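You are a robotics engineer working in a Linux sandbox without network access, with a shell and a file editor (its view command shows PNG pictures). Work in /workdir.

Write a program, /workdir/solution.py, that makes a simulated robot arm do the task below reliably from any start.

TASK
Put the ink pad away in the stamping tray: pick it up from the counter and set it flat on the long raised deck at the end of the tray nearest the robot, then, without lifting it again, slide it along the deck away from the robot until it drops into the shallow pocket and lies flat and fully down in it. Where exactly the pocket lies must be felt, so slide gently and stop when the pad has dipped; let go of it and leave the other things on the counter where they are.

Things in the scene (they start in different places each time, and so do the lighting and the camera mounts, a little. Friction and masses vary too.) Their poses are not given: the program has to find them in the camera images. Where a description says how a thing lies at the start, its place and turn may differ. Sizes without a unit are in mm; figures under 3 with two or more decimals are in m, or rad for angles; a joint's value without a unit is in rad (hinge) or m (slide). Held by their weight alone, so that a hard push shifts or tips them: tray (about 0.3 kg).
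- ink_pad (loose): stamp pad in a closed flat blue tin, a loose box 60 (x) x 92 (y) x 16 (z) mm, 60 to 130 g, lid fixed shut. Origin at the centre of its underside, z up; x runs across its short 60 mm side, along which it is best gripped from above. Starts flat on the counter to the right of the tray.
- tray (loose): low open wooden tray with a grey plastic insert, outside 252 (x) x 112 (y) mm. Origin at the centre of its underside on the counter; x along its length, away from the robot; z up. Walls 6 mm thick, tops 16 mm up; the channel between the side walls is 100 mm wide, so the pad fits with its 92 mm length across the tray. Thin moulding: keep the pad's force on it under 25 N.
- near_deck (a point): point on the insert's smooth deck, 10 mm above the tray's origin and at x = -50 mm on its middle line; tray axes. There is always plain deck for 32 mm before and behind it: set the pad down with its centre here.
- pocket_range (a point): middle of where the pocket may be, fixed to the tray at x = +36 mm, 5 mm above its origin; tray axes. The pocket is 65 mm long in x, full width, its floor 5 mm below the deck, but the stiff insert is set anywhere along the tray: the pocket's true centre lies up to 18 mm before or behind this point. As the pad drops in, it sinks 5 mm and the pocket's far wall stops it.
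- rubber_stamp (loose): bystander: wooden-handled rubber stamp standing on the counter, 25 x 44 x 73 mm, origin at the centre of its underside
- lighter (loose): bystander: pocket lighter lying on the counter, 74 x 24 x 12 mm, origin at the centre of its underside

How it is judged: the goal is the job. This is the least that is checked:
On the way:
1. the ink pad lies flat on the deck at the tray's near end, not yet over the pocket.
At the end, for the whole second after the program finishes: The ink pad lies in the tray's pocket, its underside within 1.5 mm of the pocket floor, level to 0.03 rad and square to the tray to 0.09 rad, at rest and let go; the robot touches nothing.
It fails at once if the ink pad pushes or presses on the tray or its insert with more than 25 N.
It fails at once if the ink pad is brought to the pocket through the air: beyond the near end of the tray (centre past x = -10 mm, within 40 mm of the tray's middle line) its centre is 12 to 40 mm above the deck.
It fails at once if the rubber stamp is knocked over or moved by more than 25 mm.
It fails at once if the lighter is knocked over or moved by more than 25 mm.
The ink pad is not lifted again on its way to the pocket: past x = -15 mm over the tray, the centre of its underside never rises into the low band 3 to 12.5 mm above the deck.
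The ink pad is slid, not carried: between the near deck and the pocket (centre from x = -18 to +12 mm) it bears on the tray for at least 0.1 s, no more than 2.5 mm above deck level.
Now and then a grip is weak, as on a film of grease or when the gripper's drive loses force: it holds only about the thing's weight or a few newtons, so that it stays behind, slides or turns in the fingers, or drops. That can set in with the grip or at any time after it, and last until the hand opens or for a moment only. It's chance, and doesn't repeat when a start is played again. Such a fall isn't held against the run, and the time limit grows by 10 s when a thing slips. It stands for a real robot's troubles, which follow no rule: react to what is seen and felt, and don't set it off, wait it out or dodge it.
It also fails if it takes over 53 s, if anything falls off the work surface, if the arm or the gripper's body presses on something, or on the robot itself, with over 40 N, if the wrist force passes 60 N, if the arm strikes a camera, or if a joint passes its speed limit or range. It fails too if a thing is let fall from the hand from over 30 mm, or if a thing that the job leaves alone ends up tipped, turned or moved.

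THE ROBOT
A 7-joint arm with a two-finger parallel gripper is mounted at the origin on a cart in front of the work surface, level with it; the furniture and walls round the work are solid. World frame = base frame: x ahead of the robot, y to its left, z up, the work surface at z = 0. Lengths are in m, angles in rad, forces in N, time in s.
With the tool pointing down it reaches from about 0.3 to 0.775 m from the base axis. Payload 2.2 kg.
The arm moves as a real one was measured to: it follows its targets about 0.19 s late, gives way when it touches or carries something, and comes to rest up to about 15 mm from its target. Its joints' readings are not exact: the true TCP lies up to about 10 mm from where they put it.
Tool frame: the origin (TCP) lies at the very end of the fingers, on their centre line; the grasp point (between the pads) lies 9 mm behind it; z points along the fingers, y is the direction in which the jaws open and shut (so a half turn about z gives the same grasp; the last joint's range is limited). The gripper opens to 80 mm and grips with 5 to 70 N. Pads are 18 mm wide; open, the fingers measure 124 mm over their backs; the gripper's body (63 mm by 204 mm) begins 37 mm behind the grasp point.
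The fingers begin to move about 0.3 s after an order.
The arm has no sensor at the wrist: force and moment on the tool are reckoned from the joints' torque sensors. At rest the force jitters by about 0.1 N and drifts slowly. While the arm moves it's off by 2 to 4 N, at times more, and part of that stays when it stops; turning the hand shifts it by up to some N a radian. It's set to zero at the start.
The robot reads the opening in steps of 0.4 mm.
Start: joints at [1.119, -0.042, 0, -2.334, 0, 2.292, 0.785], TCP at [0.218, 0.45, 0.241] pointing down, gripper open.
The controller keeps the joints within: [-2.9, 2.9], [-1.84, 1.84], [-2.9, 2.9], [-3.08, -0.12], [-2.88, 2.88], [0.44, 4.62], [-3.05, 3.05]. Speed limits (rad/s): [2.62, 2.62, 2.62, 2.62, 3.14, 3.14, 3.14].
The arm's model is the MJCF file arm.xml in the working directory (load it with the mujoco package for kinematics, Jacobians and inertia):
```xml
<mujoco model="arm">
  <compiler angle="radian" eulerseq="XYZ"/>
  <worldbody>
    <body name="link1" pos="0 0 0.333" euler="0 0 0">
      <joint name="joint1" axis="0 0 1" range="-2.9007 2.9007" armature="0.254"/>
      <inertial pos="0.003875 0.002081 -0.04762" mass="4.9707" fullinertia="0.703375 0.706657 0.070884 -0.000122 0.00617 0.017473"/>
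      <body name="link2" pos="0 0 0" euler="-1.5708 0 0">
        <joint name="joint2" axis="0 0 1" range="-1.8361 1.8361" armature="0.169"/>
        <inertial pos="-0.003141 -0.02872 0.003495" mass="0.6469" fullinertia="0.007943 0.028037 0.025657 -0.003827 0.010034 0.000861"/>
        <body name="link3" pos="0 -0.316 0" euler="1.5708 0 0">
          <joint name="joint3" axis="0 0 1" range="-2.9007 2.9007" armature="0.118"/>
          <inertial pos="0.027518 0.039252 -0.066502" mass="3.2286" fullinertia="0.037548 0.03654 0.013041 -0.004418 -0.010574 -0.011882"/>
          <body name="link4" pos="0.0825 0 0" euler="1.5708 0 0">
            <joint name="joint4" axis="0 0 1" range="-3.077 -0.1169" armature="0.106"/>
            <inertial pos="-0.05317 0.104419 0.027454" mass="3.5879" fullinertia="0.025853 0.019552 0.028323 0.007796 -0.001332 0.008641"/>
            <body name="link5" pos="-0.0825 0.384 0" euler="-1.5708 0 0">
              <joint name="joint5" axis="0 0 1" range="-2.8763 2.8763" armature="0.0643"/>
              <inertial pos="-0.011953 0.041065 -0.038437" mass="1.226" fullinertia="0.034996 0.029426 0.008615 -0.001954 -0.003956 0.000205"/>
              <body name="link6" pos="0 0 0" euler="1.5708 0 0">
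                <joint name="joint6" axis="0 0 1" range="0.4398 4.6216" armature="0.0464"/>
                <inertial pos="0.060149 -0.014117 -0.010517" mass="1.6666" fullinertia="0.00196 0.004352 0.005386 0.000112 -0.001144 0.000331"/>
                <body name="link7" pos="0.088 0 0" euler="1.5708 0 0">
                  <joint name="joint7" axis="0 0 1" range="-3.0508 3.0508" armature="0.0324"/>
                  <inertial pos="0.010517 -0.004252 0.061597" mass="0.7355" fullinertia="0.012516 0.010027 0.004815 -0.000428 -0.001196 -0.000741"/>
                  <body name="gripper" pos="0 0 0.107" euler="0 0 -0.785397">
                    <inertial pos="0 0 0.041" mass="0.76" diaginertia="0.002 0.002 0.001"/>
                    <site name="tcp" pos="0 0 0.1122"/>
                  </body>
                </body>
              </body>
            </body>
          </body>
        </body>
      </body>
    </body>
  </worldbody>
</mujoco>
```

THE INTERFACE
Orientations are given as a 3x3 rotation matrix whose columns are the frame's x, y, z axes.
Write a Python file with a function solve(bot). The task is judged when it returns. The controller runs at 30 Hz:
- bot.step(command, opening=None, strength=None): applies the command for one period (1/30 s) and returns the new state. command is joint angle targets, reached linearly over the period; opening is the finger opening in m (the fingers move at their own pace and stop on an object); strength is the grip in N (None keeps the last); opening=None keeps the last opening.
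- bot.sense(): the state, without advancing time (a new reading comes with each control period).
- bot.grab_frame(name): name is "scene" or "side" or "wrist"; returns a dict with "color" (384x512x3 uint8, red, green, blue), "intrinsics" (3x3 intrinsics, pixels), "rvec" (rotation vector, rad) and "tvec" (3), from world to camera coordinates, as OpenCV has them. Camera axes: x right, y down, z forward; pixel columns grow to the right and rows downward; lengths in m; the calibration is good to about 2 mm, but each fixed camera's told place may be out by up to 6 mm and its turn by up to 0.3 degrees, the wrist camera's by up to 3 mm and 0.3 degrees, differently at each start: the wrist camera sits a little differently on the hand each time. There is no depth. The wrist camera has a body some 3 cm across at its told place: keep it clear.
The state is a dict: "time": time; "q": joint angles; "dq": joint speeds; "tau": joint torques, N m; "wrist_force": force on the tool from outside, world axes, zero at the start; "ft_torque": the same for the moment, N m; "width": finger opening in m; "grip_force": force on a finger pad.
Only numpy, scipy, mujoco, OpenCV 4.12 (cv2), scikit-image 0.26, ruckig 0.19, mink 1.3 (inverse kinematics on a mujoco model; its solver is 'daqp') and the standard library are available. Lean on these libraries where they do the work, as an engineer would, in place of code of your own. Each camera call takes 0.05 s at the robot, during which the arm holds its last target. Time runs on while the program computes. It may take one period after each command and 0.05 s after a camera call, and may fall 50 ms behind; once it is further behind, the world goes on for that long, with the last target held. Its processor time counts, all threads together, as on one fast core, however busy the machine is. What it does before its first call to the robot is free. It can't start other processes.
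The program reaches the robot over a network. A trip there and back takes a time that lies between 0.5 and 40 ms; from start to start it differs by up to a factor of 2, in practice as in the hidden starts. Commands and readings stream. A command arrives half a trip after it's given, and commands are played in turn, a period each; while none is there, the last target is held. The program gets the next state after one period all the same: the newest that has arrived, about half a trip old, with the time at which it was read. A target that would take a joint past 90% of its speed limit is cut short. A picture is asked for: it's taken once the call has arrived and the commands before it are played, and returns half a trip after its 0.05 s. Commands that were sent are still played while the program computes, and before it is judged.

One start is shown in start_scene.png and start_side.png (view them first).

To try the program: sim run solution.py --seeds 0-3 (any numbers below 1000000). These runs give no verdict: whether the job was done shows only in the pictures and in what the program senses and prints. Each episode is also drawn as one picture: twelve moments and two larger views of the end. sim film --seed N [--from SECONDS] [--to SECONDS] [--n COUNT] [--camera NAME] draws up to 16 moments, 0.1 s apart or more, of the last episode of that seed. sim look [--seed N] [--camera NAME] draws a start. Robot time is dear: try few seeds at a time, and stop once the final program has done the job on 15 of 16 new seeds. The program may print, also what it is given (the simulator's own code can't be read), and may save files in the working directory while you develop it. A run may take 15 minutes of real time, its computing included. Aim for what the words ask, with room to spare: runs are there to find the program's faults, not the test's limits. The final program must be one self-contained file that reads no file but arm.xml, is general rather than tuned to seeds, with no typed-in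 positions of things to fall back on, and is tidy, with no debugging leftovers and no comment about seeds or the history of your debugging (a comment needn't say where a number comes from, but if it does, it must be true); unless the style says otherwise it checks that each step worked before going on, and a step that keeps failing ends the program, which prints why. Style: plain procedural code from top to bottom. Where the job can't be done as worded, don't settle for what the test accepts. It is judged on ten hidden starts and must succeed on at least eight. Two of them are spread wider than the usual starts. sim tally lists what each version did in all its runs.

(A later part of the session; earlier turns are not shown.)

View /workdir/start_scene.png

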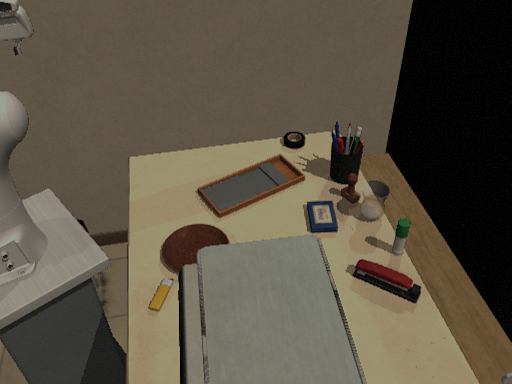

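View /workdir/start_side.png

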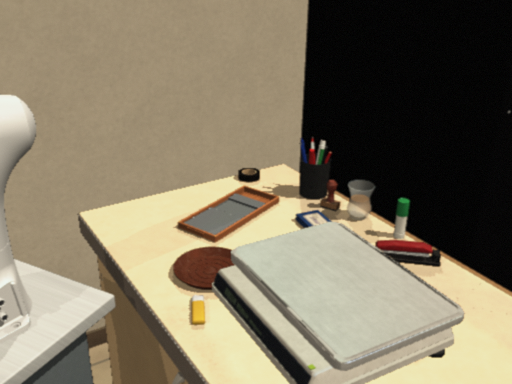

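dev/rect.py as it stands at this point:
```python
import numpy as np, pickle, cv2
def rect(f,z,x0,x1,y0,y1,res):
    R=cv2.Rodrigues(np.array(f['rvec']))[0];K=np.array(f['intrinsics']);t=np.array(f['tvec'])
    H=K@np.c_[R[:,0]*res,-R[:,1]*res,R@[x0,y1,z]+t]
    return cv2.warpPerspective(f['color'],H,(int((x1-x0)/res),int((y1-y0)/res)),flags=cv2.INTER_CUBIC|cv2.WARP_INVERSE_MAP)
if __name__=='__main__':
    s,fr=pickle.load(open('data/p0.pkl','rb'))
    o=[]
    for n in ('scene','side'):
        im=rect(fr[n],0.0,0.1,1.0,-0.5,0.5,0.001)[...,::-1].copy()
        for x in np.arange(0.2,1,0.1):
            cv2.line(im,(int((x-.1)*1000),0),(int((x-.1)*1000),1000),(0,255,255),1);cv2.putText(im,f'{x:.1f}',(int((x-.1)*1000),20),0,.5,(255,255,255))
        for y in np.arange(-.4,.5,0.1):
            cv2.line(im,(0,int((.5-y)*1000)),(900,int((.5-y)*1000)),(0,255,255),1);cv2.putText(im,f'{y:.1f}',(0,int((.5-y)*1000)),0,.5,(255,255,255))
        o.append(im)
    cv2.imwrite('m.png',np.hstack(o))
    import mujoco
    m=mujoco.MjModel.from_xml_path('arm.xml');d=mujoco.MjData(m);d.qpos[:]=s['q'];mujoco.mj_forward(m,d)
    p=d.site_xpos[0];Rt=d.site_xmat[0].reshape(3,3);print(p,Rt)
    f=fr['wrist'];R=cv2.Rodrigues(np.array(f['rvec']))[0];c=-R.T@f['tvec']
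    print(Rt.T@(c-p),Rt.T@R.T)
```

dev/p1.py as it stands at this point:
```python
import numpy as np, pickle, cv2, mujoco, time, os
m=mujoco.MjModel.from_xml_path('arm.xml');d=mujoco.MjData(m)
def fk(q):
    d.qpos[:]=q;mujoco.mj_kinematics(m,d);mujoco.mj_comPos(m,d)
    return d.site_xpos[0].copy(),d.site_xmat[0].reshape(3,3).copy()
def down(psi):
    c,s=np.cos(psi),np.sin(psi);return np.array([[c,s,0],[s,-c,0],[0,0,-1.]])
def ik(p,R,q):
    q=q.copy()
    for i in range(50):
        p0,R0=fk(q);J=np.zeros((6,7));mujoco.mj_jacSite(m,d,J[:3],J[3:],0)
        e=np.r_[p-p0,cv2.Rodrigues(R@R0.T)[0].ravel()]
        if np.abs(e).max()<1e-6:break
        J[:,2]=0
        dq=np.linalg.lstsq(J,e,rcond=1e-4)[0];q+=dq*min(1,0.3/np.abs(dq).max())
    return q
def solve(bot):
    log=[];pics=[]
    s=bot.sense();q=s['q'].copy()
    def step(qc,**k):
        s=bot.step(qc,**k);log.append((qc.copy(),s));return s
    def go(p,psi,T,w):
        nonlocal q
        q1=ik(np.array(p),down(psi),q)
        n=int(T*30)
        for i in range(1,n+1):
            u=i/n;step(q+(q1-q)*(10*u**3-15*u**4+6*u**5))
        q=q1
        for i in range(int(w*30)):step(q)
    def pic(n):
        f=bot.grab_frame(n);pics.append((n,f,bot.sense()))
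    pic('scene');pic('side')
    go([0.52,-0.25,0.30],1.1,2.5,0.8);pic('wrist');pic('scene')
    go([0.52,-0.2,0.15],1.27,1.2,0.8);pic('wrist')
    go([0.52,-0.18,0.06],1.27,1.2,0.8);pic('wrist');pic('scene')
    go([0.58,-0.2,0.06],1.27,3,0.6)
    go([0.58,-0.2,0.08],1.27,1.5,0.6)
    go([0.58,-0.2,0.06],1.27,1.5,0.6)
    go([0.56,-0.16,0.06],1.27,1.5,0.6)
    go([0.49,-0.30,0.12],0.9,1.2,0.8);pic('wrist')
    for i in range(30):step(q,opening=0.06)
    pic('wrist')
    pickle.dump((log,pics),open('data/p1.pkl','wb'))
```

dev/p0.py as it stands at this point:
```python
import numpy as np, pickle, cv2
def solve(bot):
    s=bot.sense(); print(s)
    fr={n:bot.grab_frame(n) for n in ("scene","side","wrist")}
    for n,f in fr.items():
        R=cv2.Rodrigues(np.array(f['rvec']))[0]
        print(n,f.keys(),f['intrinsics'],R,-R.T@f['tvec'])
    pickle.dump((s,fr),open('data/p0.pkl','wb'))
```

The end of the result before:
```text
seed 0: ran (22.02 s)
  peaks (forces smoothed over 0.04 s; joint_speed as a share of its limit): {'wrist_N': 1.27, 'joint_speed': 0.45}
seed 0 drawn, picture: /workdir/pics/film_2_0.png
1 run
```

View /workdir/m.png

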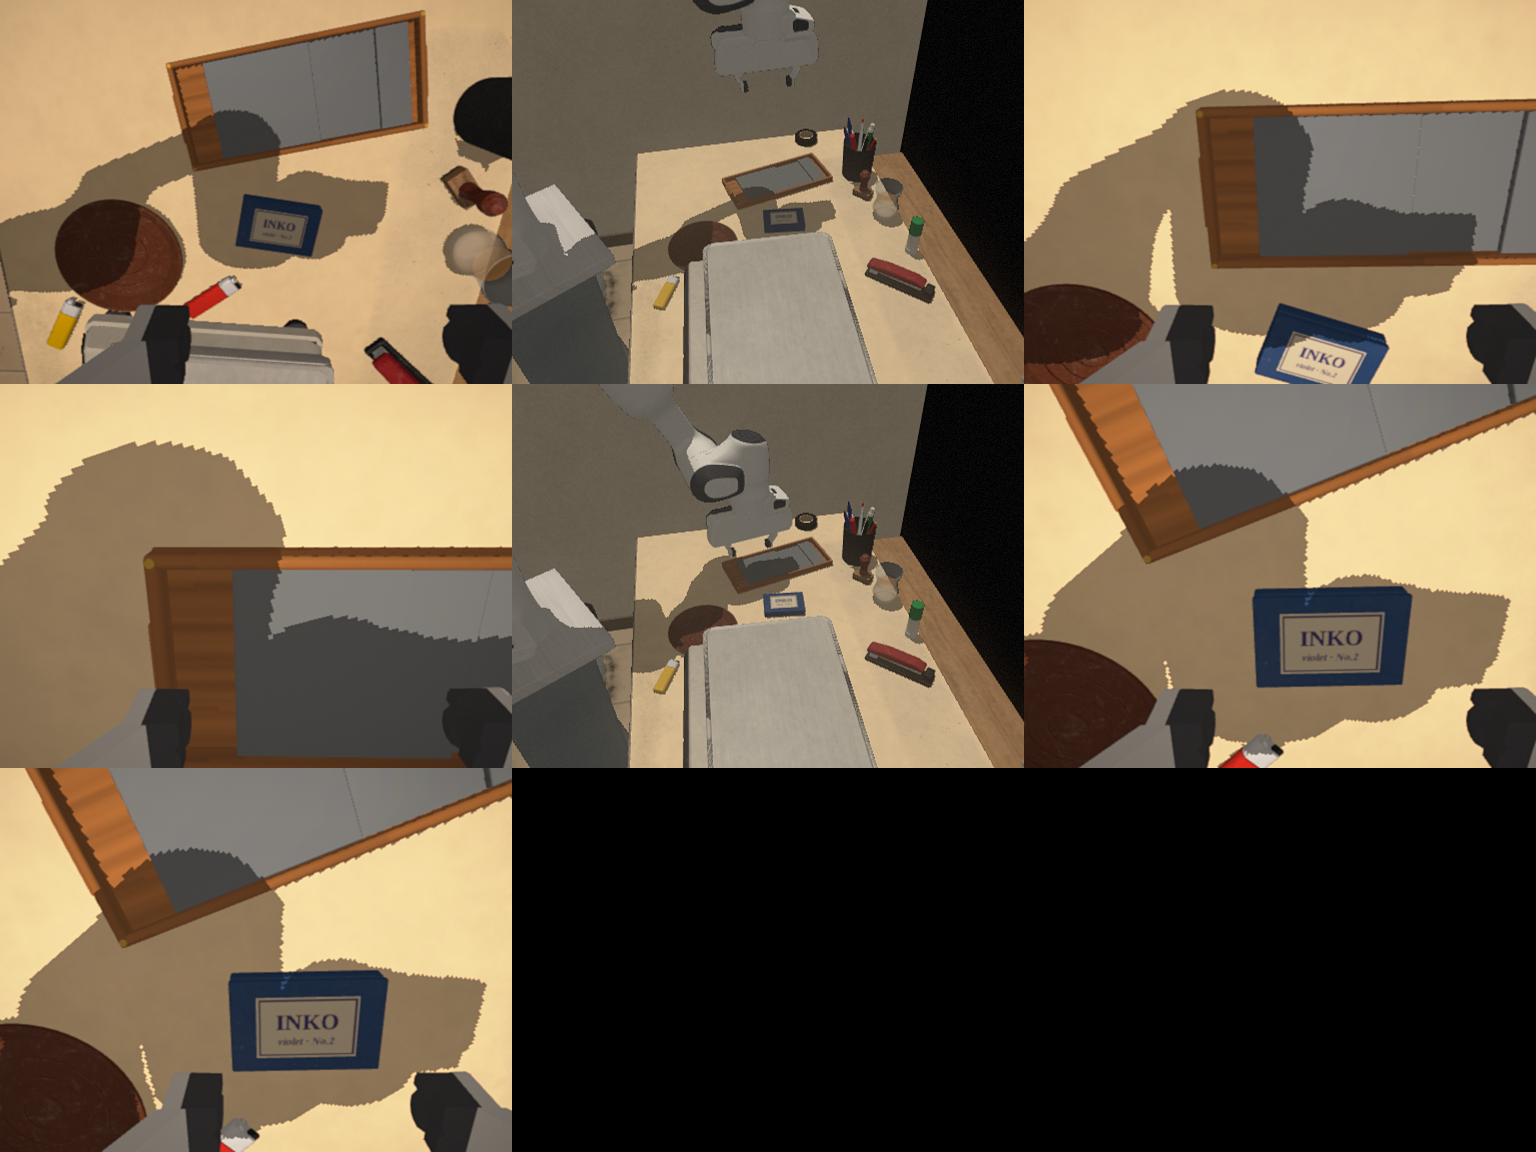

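```bash
cd /workdir; python -c "import matplotlib" ; cat > dev/plot.py <<'E'
import numpy as np, cv2
def plot(t,panels,fn='m.png',W=1500,H=220):
    out=[]
    for name,ys in panels:
        im=np.full((H,W,3),255,np.uint8);ys=np.atleast_2d(np.array(ys,float))
        if ys.shape[1]!=len(t): ys=ys.T
        lo,hi=np.nanmin(ys),np.nanmax(ys);hi+=1e-9
        X=lambda x:(60+(x-t[0])/(t[-1]-t[0])*(W-70)); Y=lambda y:H-15-(y-lo)/(hi-lo)*(H-30)
        st=10**np.floor(np.log10((hi-lo)/2.5)); st*= 1 if (hi-lo)/st<9 else (2 if (hi-lo)/st<18 else 5)
        for y in np.arange(np.ceil(lo/st)*st,hi,st):
            cv2.line(im,(60,int(Y(y))),(W,int(Y(y))),(220,)*3);cv2.putText(im,f'{y:.4g}' if abs(y)>1e-9 else '0',(0,int(Y(y))+4),0,.4,(0,0,0))
        for x in np.arange(np.ceil(t[0]),t[-1],1):
            cv2.line(im,(int(X(x)),0),(int(X(x)),H),(220,)*3);cv2.putText(im,f'{x:.0f}',(int(X(x)),H-2),0,.4,(0,0,0))
        for y,c in zip(ys,[(0,0,255),(0,160,0),(255,0,0),(0,160,160),(200,0,200),(160,160,0),(0,0,0)]):
            cv2.polylines(im,[np.c_[X(t),Y(y)].astype(np.int32)],False,c,1,cv2.LINE_AA)
        cv2.putText(im,name,(70,14),0,.5,(0,0,0));out.append(im)
    cv2.imwrite(fn,np.vstack(out))
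E
cat > dev/a1.py <<'E'
import sys;sys.path.insert(0,'dev')
from p1 import *;from plot import plot
np.set_printoptions(precision=4,suppress=True,linewidth=150)
log,pics=pickle.load(open('data/p1.pkl','rb'))
t=np.array([s['time'] for c,s in log]);qc=np.array([c for c,s in log]);q=np.array([s['q'] for c,s in log]);dq=np.array([s['dq'] for c,s in log]);tau=np.array([s['tau'] for c,s in log]);F=np.array([s['wrist_force'] for c,s in log])
pc=np.array([fk(x)[0] for x in qc]);p=np.array([fk(x)[0] for x in q])
re=np.array([cv2.Rodrigues(fk(a)[1]@fk(b)[1].T)[0].ravel() for a,b in zip(q,qc)])
g=[]
for x in q:
    d.qpos[:]=x;d.qvel[:]=0;mujoco.mj_forward(m,d);g.append(d.qfrc_bias.copy())
g=np.array(g)
plot(t,[('p-pc mm',np.clip((p-pc)*1e3,-20,20)),('rot',np.clip(re,-.06,.06)),('q-qc',np.clip(q-qc,-.05,.05)),('F',F),('tau-g',np.clip(tau-g,-3,3)),('z',np.clip(np.c_[p[:,2],pc[:,2]],0,.1))])
for n,f,s in pics:
    if n=='wrist':
        P,Rt=fk(s['q']);R=cv2.Rodrigues(np.array(f['rvec']))[0];c=-R.T@f['tvec'];print(Rt.T@(c-P),cv2.Rodrigues(Rt.T@R.T)[0].ravel())
print(np.diff(t)[:20],[s['width'] for c,s in log[-30:]])
print(q[-20:].std(0))
E
python dev/a1.py
```

View /workdir/m.png

```text
[ 0.0736 -0.0189 -0.0923] [-0.2742 -0.2749  1.5528]
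[ 0.0736 -0.0189 -0.0923] [-0.2742 -0.2749  1.5529]
[ 0.0736 -0.0189 -0.0923] [-0.2742 -0.2749  1.5528]
[ 0.0736 -0.0189 -0.0923] [-0.2742 -0.2749  1.5528]
[ 0.0736 -0.0189 -0.0923] [-0.2742 -0.2749  1.5528]
[0.0333 0.0333 0.0334 0.0333 0.0333 0.0334 0.0333 0.0333 0.0334 0.0333 0.0333 0.0334 0.0333 0.0333 0.0334 0.0333 0.0333 0.0334 0.0333 0.0333] [0.08034, 0.08034, 0.08034, 0.08034, 0.08034, 0.08034, 0.08034, 0.08034, 0.08034, 0.07995, 0.07761, 0.07488, 0.07214999999999999, 0.06903, 0.06552, 0.06279, 0.06123, 0.06084, 0.06045, 0.06006, 0.06006, 0.06006, 0.06006, 0.06006, 0.06006, 0.06006, 0.06006, 0.06006, 0.06006, 0.06006]
[0. 0. 0. 0. 0. 0. 0.]
Traceback (most recent call last):
  File "<string>", line 1, in <module>
    import matplotlib
ModuleNotFoundError: No module named 'matplotlib'
```

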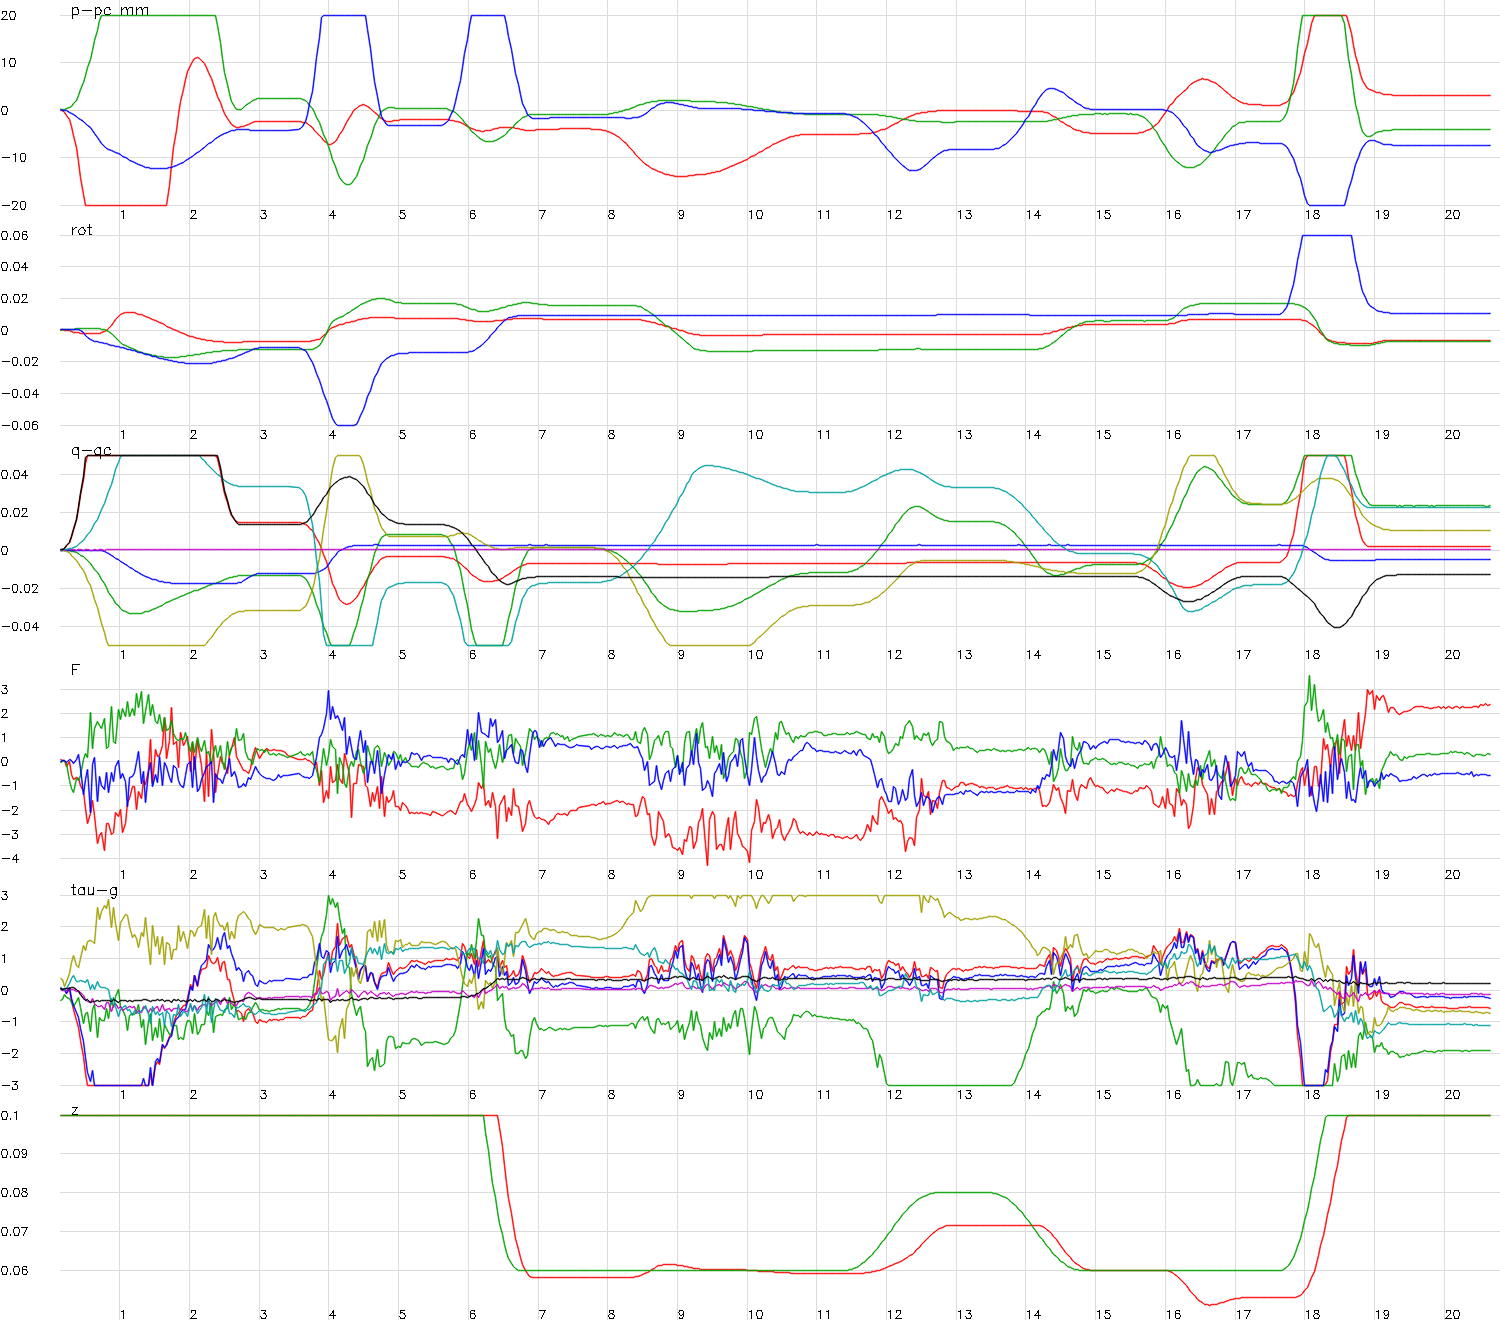

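```bash
cd /workdir; cat > dev/a2.py <<'E'
exec(open('dev/a1.py').read().split('plot(t')[0])
from scipy.optimize import least_squares
Js=[];ID=[]
ddq=np.gradient(dq,t,axis=0)
for x,v,a in zip(q,dq,ddq):
    fk(x);J=np.zeros((6,7));mujoco.mj_jac(m,d,J[:3],J[3:],d.xpos[-1],m.nbody-1);Js.append(J)
    d.qvel[:]=v;d.qacc[:]=a;mujoco.mj_inverse(m,d);ID.append(d.qfrc_inverse.copy())
Js=np.array(Js);ID=np.array(ID)
def model(x):
    Kq=x[:7];Kd=x[7:14];Kx=np.repeat(x[14:16],3);Kxd=np.repeat(x[16:18],3);b=x[18:25];dl=x[25]
    c=np.array([np.interp(t-dl,t,qc[:,j]) for j in range(7)]).T
    e=c-q
    return Kq*e-Kd*dq+np.einsum('nij,ni->nj',Js,Kx*np.einsum('nij,nj->ni',Js,e)-Kxd*np.einsum('nij,nj->ni',Js,dq))+b
x0=np.r_[40,30,50,25,35,25,10,4,6,5,5,3,2,1,400,15,37,2,np.zeros(7),0.05]
r=least_squares(lambda x:(model(x)-(tau-g)).ravel(),x0,loss='soft_l1',f_scale=.2)
print(r.x,np.std(r.fun.reshape(-1,7),0))
u=model(r.x)-(ID-g)
for j in range(7):
    A=np.c_[np.sign(dq[:,j]),dq[:,j],np.ones(len(t))];k=np.abs(dq[:,j])>0.015
    if k.sum()>5:print(j,np.linalg.lstsq(A[k],u[k,j],rcond=None)[0],k.sum())
plot(t,[(f'j{j+1}',np.c_[np.clip(u[:,j],-4,4),np.clip((tau-ID)[:,j],-4,4),np.clip(dq[:,j]*20,-2,2)]) for j in range(7)],H=190)
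E
python dev/a2.py
```

View /workdir/m.png

```text
[ 47.7999   3.5649  12.1216  38.2385 459.8372  21.3315   0.8481   4.574    2.976    2.4005   6.9974  -0.502    1.3292   0.2532 626.6998  28.288
  38.0452   3.1716  -0.2683  -0.081   -0.1683   0.2622  -0.0607   0.1873   0.0636   0.1075] [0.3594 0.4664 0.3899 0.6456 0.1437 0.3648 0.0761]
0 [ 1.066   0.8434 -0.1856] 174
1 [ 0.9773  2.8411 -1.6998] 249
2 [ 0.8044 14.1647 -0.8356] 46
3 [ 1.142  -0.0383  1.6001] 249
5 [ 0.7826 -0.1509  0.3922] 220
6 [ 0.286   0.0568 -0.0006] 177
```

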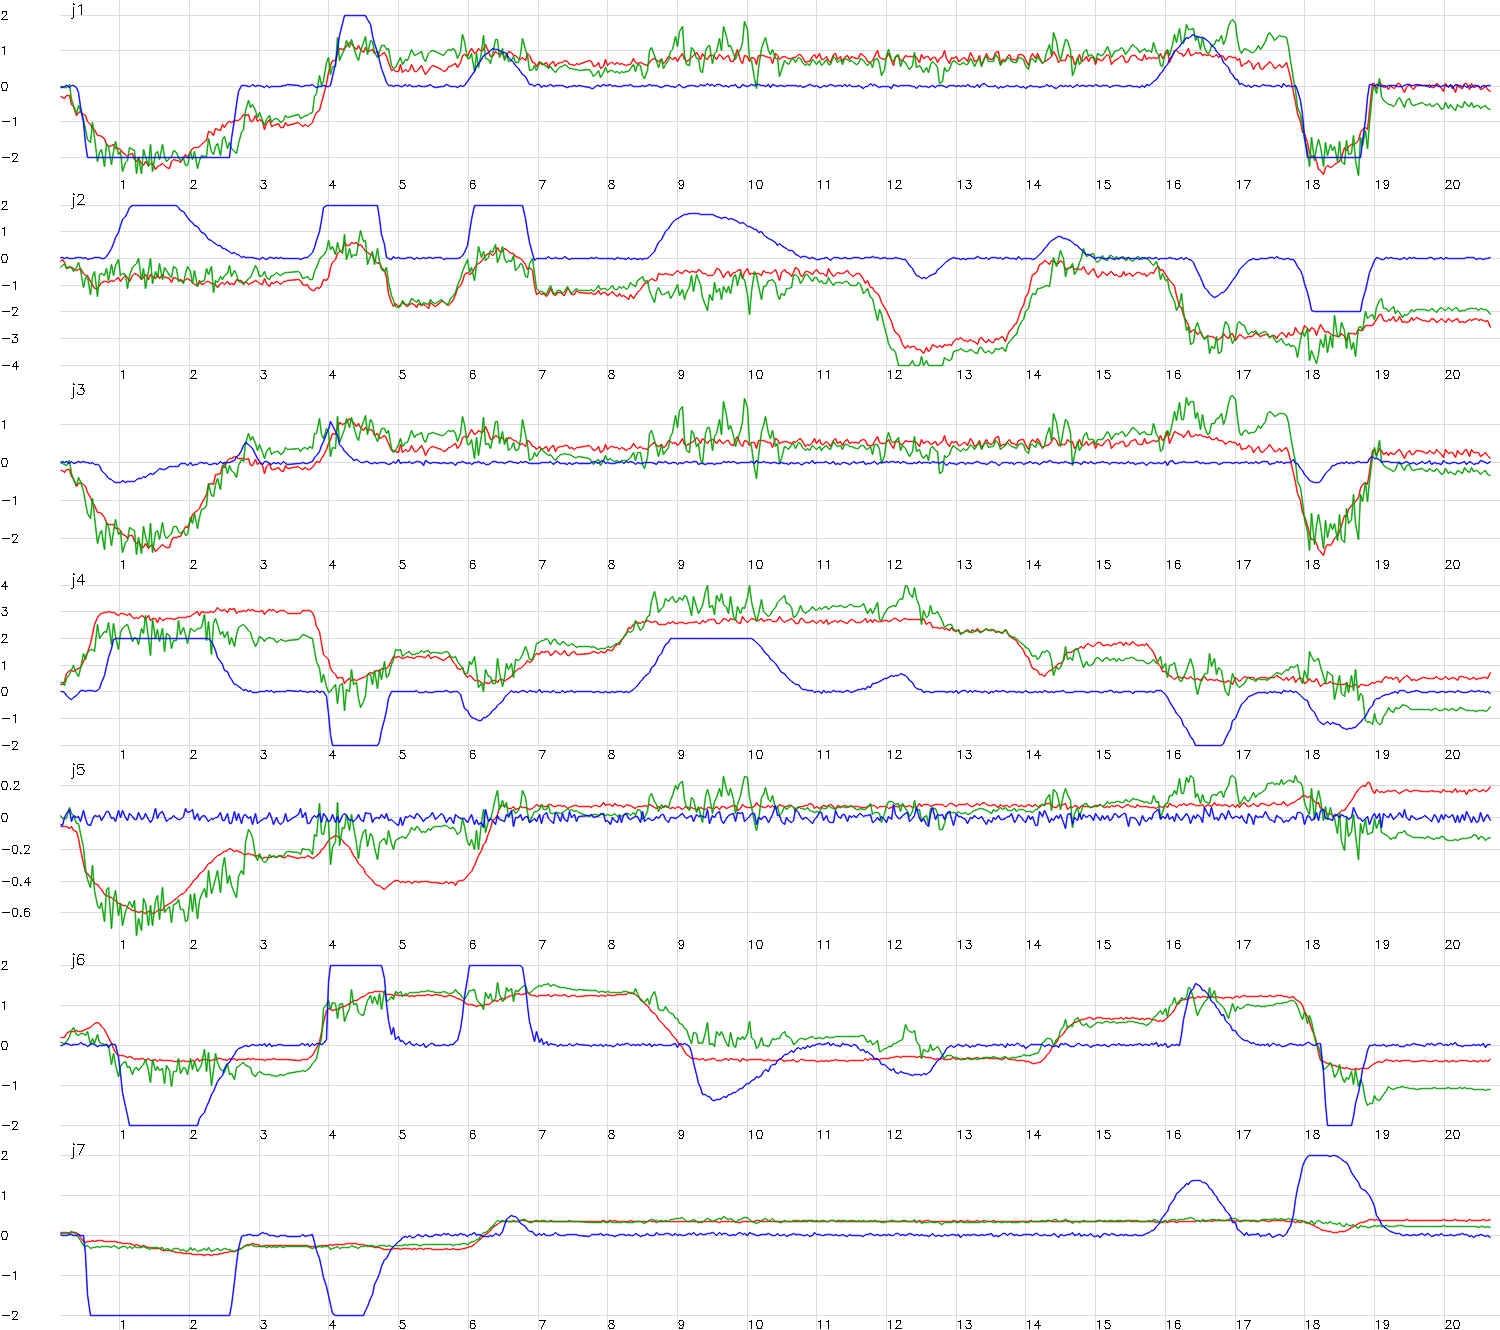

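```bash
cd /workdir; cat > dev/a3.py <<'E'
exec(open('dev/a1.py').read().split('plot(t')[0])
from scipy.optimize import least_squares
M=np.array([s['ft_torque'] for c,s in log])
Js=[];Jt=[];ID=[];Cor=[]
ddq=np.gradient(dq,t,axis=0)
for x,v,a in zip(q,dq,ddq):
    fk(x);J=np.zeros((6,7));mujoco.mj_jac(m,d,J[:3],J[3:],d.xpos[-1],m.nbody-1);Js.append(J)
    J=np.zeros((6,7));mujoco.mj_jacSite(m,d,J[:3],J[3:],0);Jt.append(J)
    d.qvel[:]=v;d.qacc[:]=a;mujoco.mj_inverse(m,d);ID.append(d.qfrc_inverse.copy());Cor.append(d.qfrc_bias.copy())
Js=np.array(Js);Jt=np.array(Jt);ID=np.array(ID);Cor=np.array(Cor)
for nm,JJ in(('flange',Js),('tcp',Jt)):
  for sg in (1,-1):
    tc=tau+sg*np.einsum('nij,ni->nj',JJ,np.c_[F,M]);print(nm,sg,np.std(np.diff(tc-g,2,axis=0)[250:330],0))
def model(x):
    Kq=x[:7];Kd=x[7:14];Kx=np.repeat(x[14:16],3);Kxd=np.repeat(x[16:18],3);b=x[18:25];dl=x[25]
    c=np.array([np.interp(t-dl,t,qc[:,j]) for j in range(7)]).T
    e=c-q;J=Js+x[26]*(Jt-Js)
    return Kq*e-Kd*dq+np.einsum('nij,ni->nj',J,Kx*np.einsum('nij,nj->ni',J,e)-Kxd*np.einsum('nij,nj->ni',J,dq))+b
x0=np.r_[40,30,50,25,35,25,10,4,6,5,5,3,2,1,400,15,37,2,np.zeros(7),0.05,0]
for JJ in (Js,Jt):
  tc=tau+np.einsum('nij,ni->nj',JJ,np.c_[F,M])
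  r=least_squares(lambda x:np.r_[(model(x)-(tc-Cor)).ravel(),0.3*(x[:18]/x0[:18]-1)],x0,loss='soft_l1',f_scale=.1)
  print(r.x,np.std(r.fun[:-18].reshape(-1,7),0))
  u=model(r.x)-r.x[18:25]-(ID-Cor)
  for j in range(7):
    A=np.c_[np.sign(dq[:,j]),dq[:,j],np.ones(len(t))];k=np.abs(dq[:,j])>0.015
    if k.sum()>5:print(j,np.linalg.lstsq(A[k],u[k,j],rcond=None)[0],k.sum())
plot(t,[(f'j{j+1}',np.c_[np.clip(u[:,j],-4,4),np.clip((tc-ID)[:,j],-4,4),np.clip(dq[:,j]*20,-2,2)]) for j in range(7)],H=190)
E
python dev/a3.py
```

View /workdir/m.png

```text
flange 1 [0.0497 0.0573 0.0425 0.0516 0.0209 0.0243 0.0182]
flange -1 [0.8012 0.9556 0.9368 0.9922 0.1454 0.4491 0.0725]
tcp 1 [0.0502 0.1145 0.0714 0.1109 0.0474 0.0934 0.0182]
tcp -1 [0.8022 1.0032 0.9796 1.0726 0.187  0.5387 0.0725]
[ 43.4353  33.4018  40.6667  24.4637  34.6299  26.3772  10.9324   5.3439   5.6836   6.0396   4.3909   2.6235   2.3329   1.164  357.5571  13.1422
  26.6888   1.2949   0.0247  -0.1059   0.1271   0.0216  -0.0662   0.0225   0.0318   0.0895   0.0029] [0.0739 0.1146 0.0831 0.1856 0.046  0.0674 0.0234]
0 [ 0.7852  0.3847 -0.0067] 174
1 [ 1.1128  0.752  -1.241 ] 249
2 [ 0.6854 -5.0897 -0.0972] 46
3 [ 0.7549 -0.0091  0.7434] 249
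5 [ 0.7611 -0.0378  0.0123] 220
6 [ 0.3371 -0.0145 -0.0218] 177
[ 43.0385  36.0201  42.1427  22.4215  32.9402  25.2875  11.9469   5.4141   6.0948   5.1996   4.224    2.7451   2.1282   1.2769 339.1765  11.5808
  25.8399   1.1114   0.0311  -0.021    0.1443  -0.0331  -0.0409  -0.0852   0.0311   0.087   -0.4923] [0.0724 0.1484 0.093  0.2736 0.0691 0.1687 0.0277]
0 [ 0.7868  0.3791 -0.0185] 174
1 [ 1.229   0.4841 -1.2099] 249
2 [ 0.6664 -5.2735 -0.0669] 46
3 [0.6492 0.2344 0.667 ] 249
5 [ 0.766  -0.0555 -0.012 ] 220
6 [ 0.3381 -0.0125 -0.0185] 177
```

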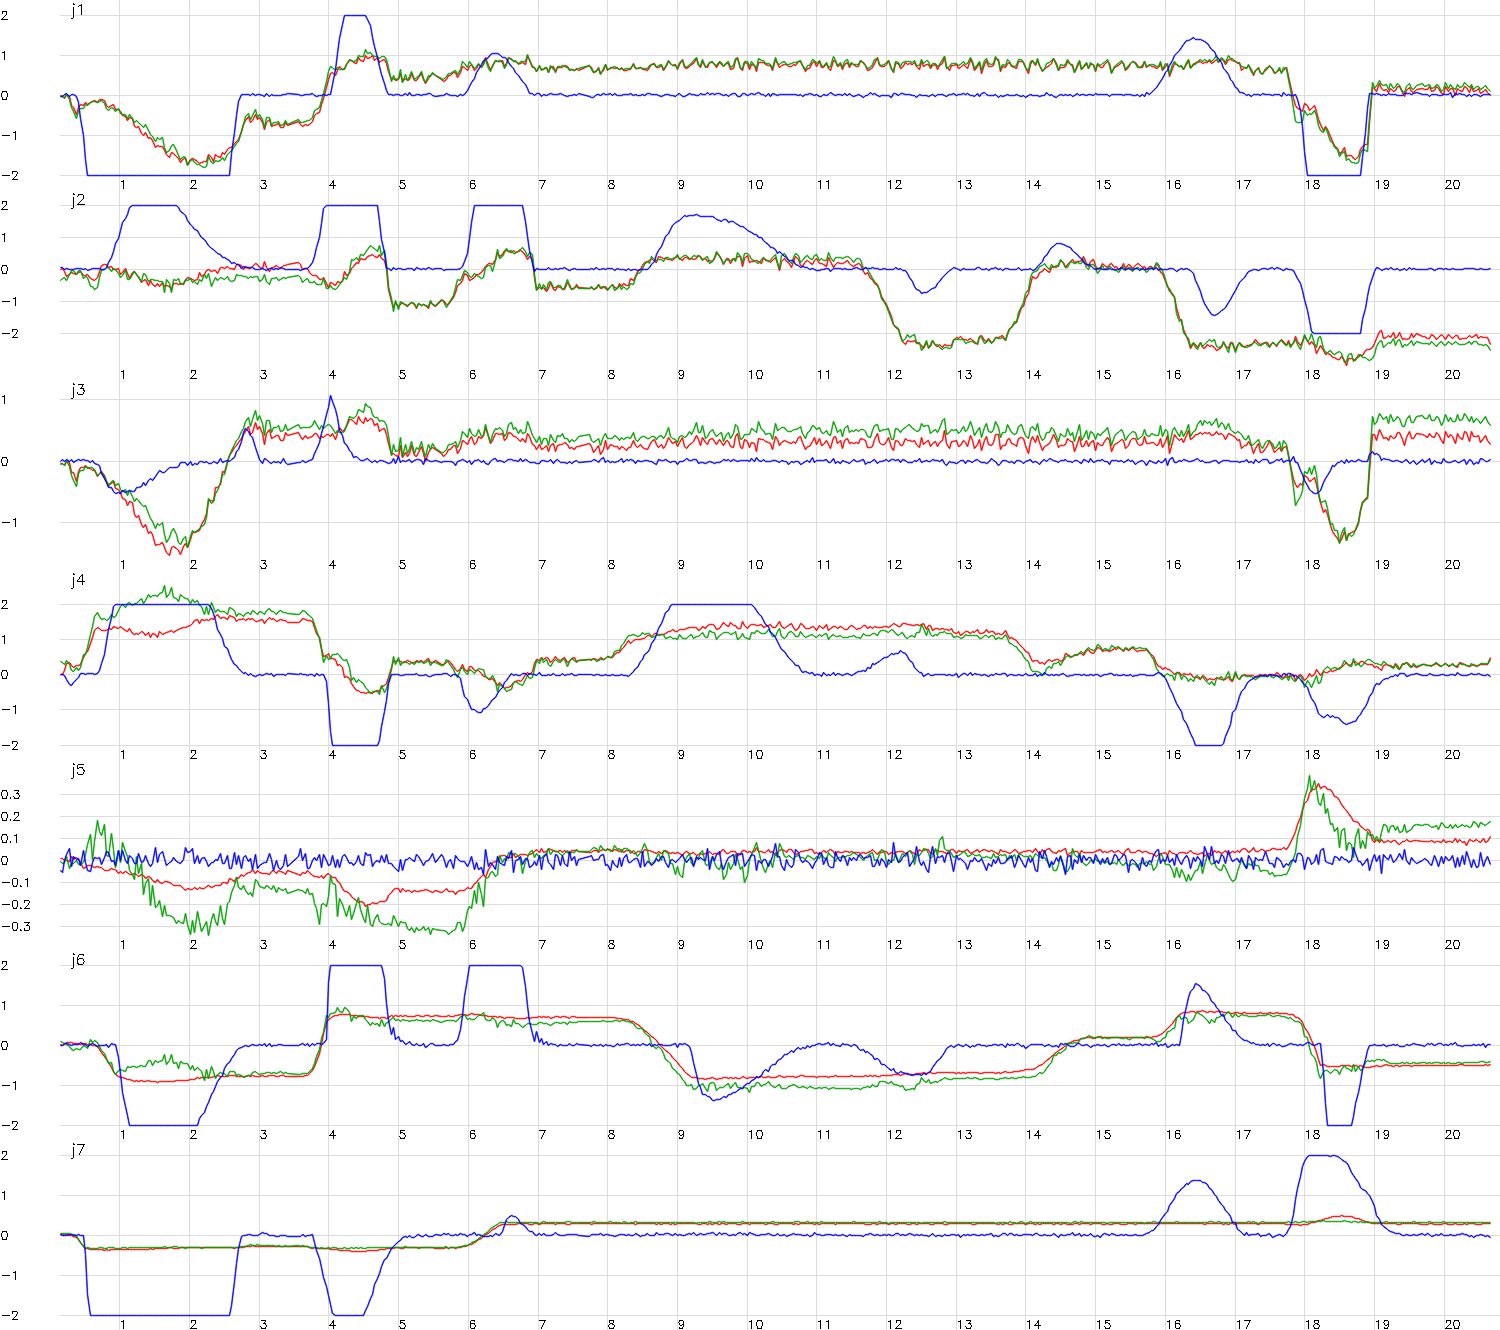

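```bash
cd /workdir; mkdir -p data/look; for s in $(seq 0 59); do f=$(sim look --seed $s | sed 's/picture: //'); cp $f data/look/s$s.png; done; cat > dev/a4.py <<'E'
import sys;sys.path.insert(0,'dev')
from rect import *
s,fr=pickle.load(open('data/p0.pkl','rb'));f=dict(fr['scene'])
ims=[]
for i in range(12,60):
    f['color']=cv2.imread(f'data/look/s{i}.png');im=rect(f,0.01,0.3,0.85,-0.5,0.05,0.0022);cv2.putText(im,str(i),(3,15),0,.5,(0,0,255));ims.append(im)
cv2.imwrite('m.png',np.vstack([np.hstack(ims[i:i+8]) for i in range(0,48,8)]))
E
python dev/a4.py
```

View /workdir/m.png

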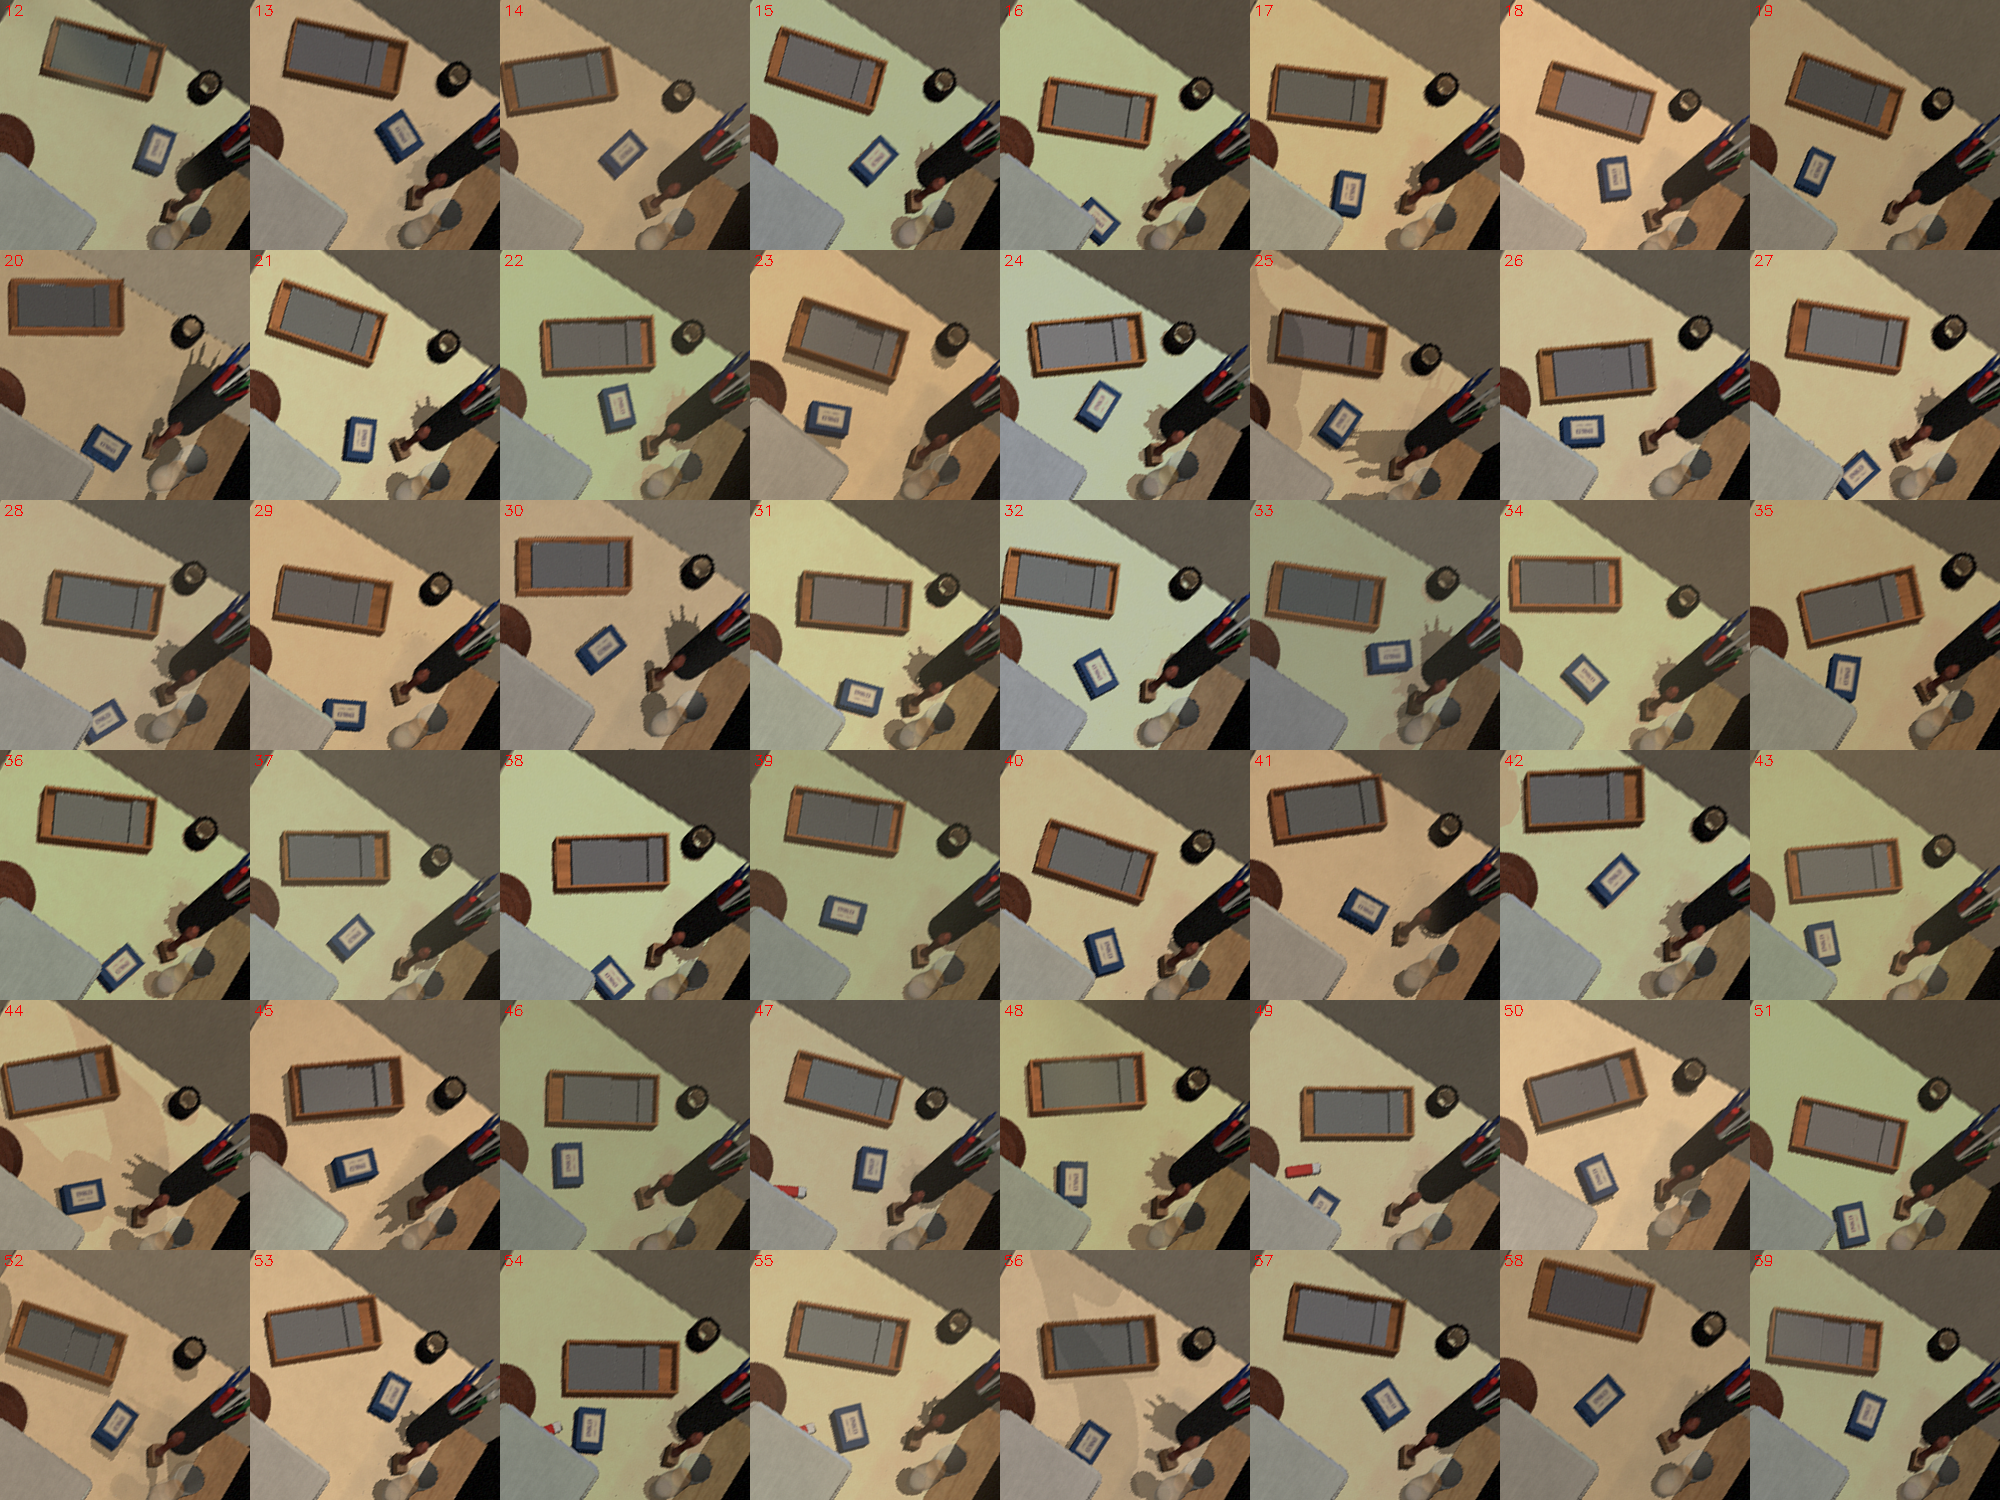

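```bash
cd /workdir; python -c "
import pickle,cv2,numpy as np
log,pics=pickle.load(open('data/p1.pkl','rb'))
ims=[f['color'][...,::-1] for n,f,s in pics if n=='wrist']
z=lambda a,k:cv2.resize(a,None,fx=k,fy=k,interpolation=cv2.INTER_NEAREST)
a=z(ims[3][190:340,210:410],4);b=z(ims[2][140:290,120:320],4);c=z(ims[1][80:280,150:512],4)
c=np.pad(c,((0,0),(0,1600-c.shape[1]),(0,0)))
cv2.imwrite('m.png',np.vstack([np.hstack([a,b]),c]))
print(ims[3][196:216,300],ims[2][158:194,400])
"
```

View /workdir/m.png

```text
[[166 222 246]
 [166 222 247]
 [166 225 248]
 [159 217 245]
 [122 167 207]
 [ 92 124 152]
 [ 84 112 135]
 [ 73  83  93]
 [ 58  45  39]
 [ 57  35  20]
 [ 57  36  19]
 [ 59  36  22]
 [ 61  40  25]
 [ 63  41  29]
 [ 62  41  28]
 [ 59  38  24]
 [ 58  37  22]
 [ 63  43  28]
 [ 63  42  29]
 [ 61  41  29]] [[164 221 246]
 [164 221 246]
 [164 221 246]
 [165 225 248]
 [156 214 246]
 [ 90 129 166]
 [ 32  61 100]
 [ 31  59 101]
 [ 33  62 102]
 [ 34  62 102]
 [ 32  61 102]
 [ 31  62 101]
 [ 31  61 101]
 [ 34  66 108]
 [ 41  79 131]
 [ 45  92 152]
 [ 49  98 162]
 [ 49  99 165]
 [ 51 102 172]
 [ 51 105 174]
 [ 51 105 176]
 [ 50 103 172]
 [ 49 101 169]
 [ 51 101 169]
 [ 49 100 167]
 [ 46  94 158]
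 [ 42  87 147]
 [ 66  93 139]
 [114 120 130]
 [122 127 128]
 [122 127 130]
 [119 125 128]
 [121 126 130]
 [120 125 129]
 [120 125 129]
 [120 125 129]]
```

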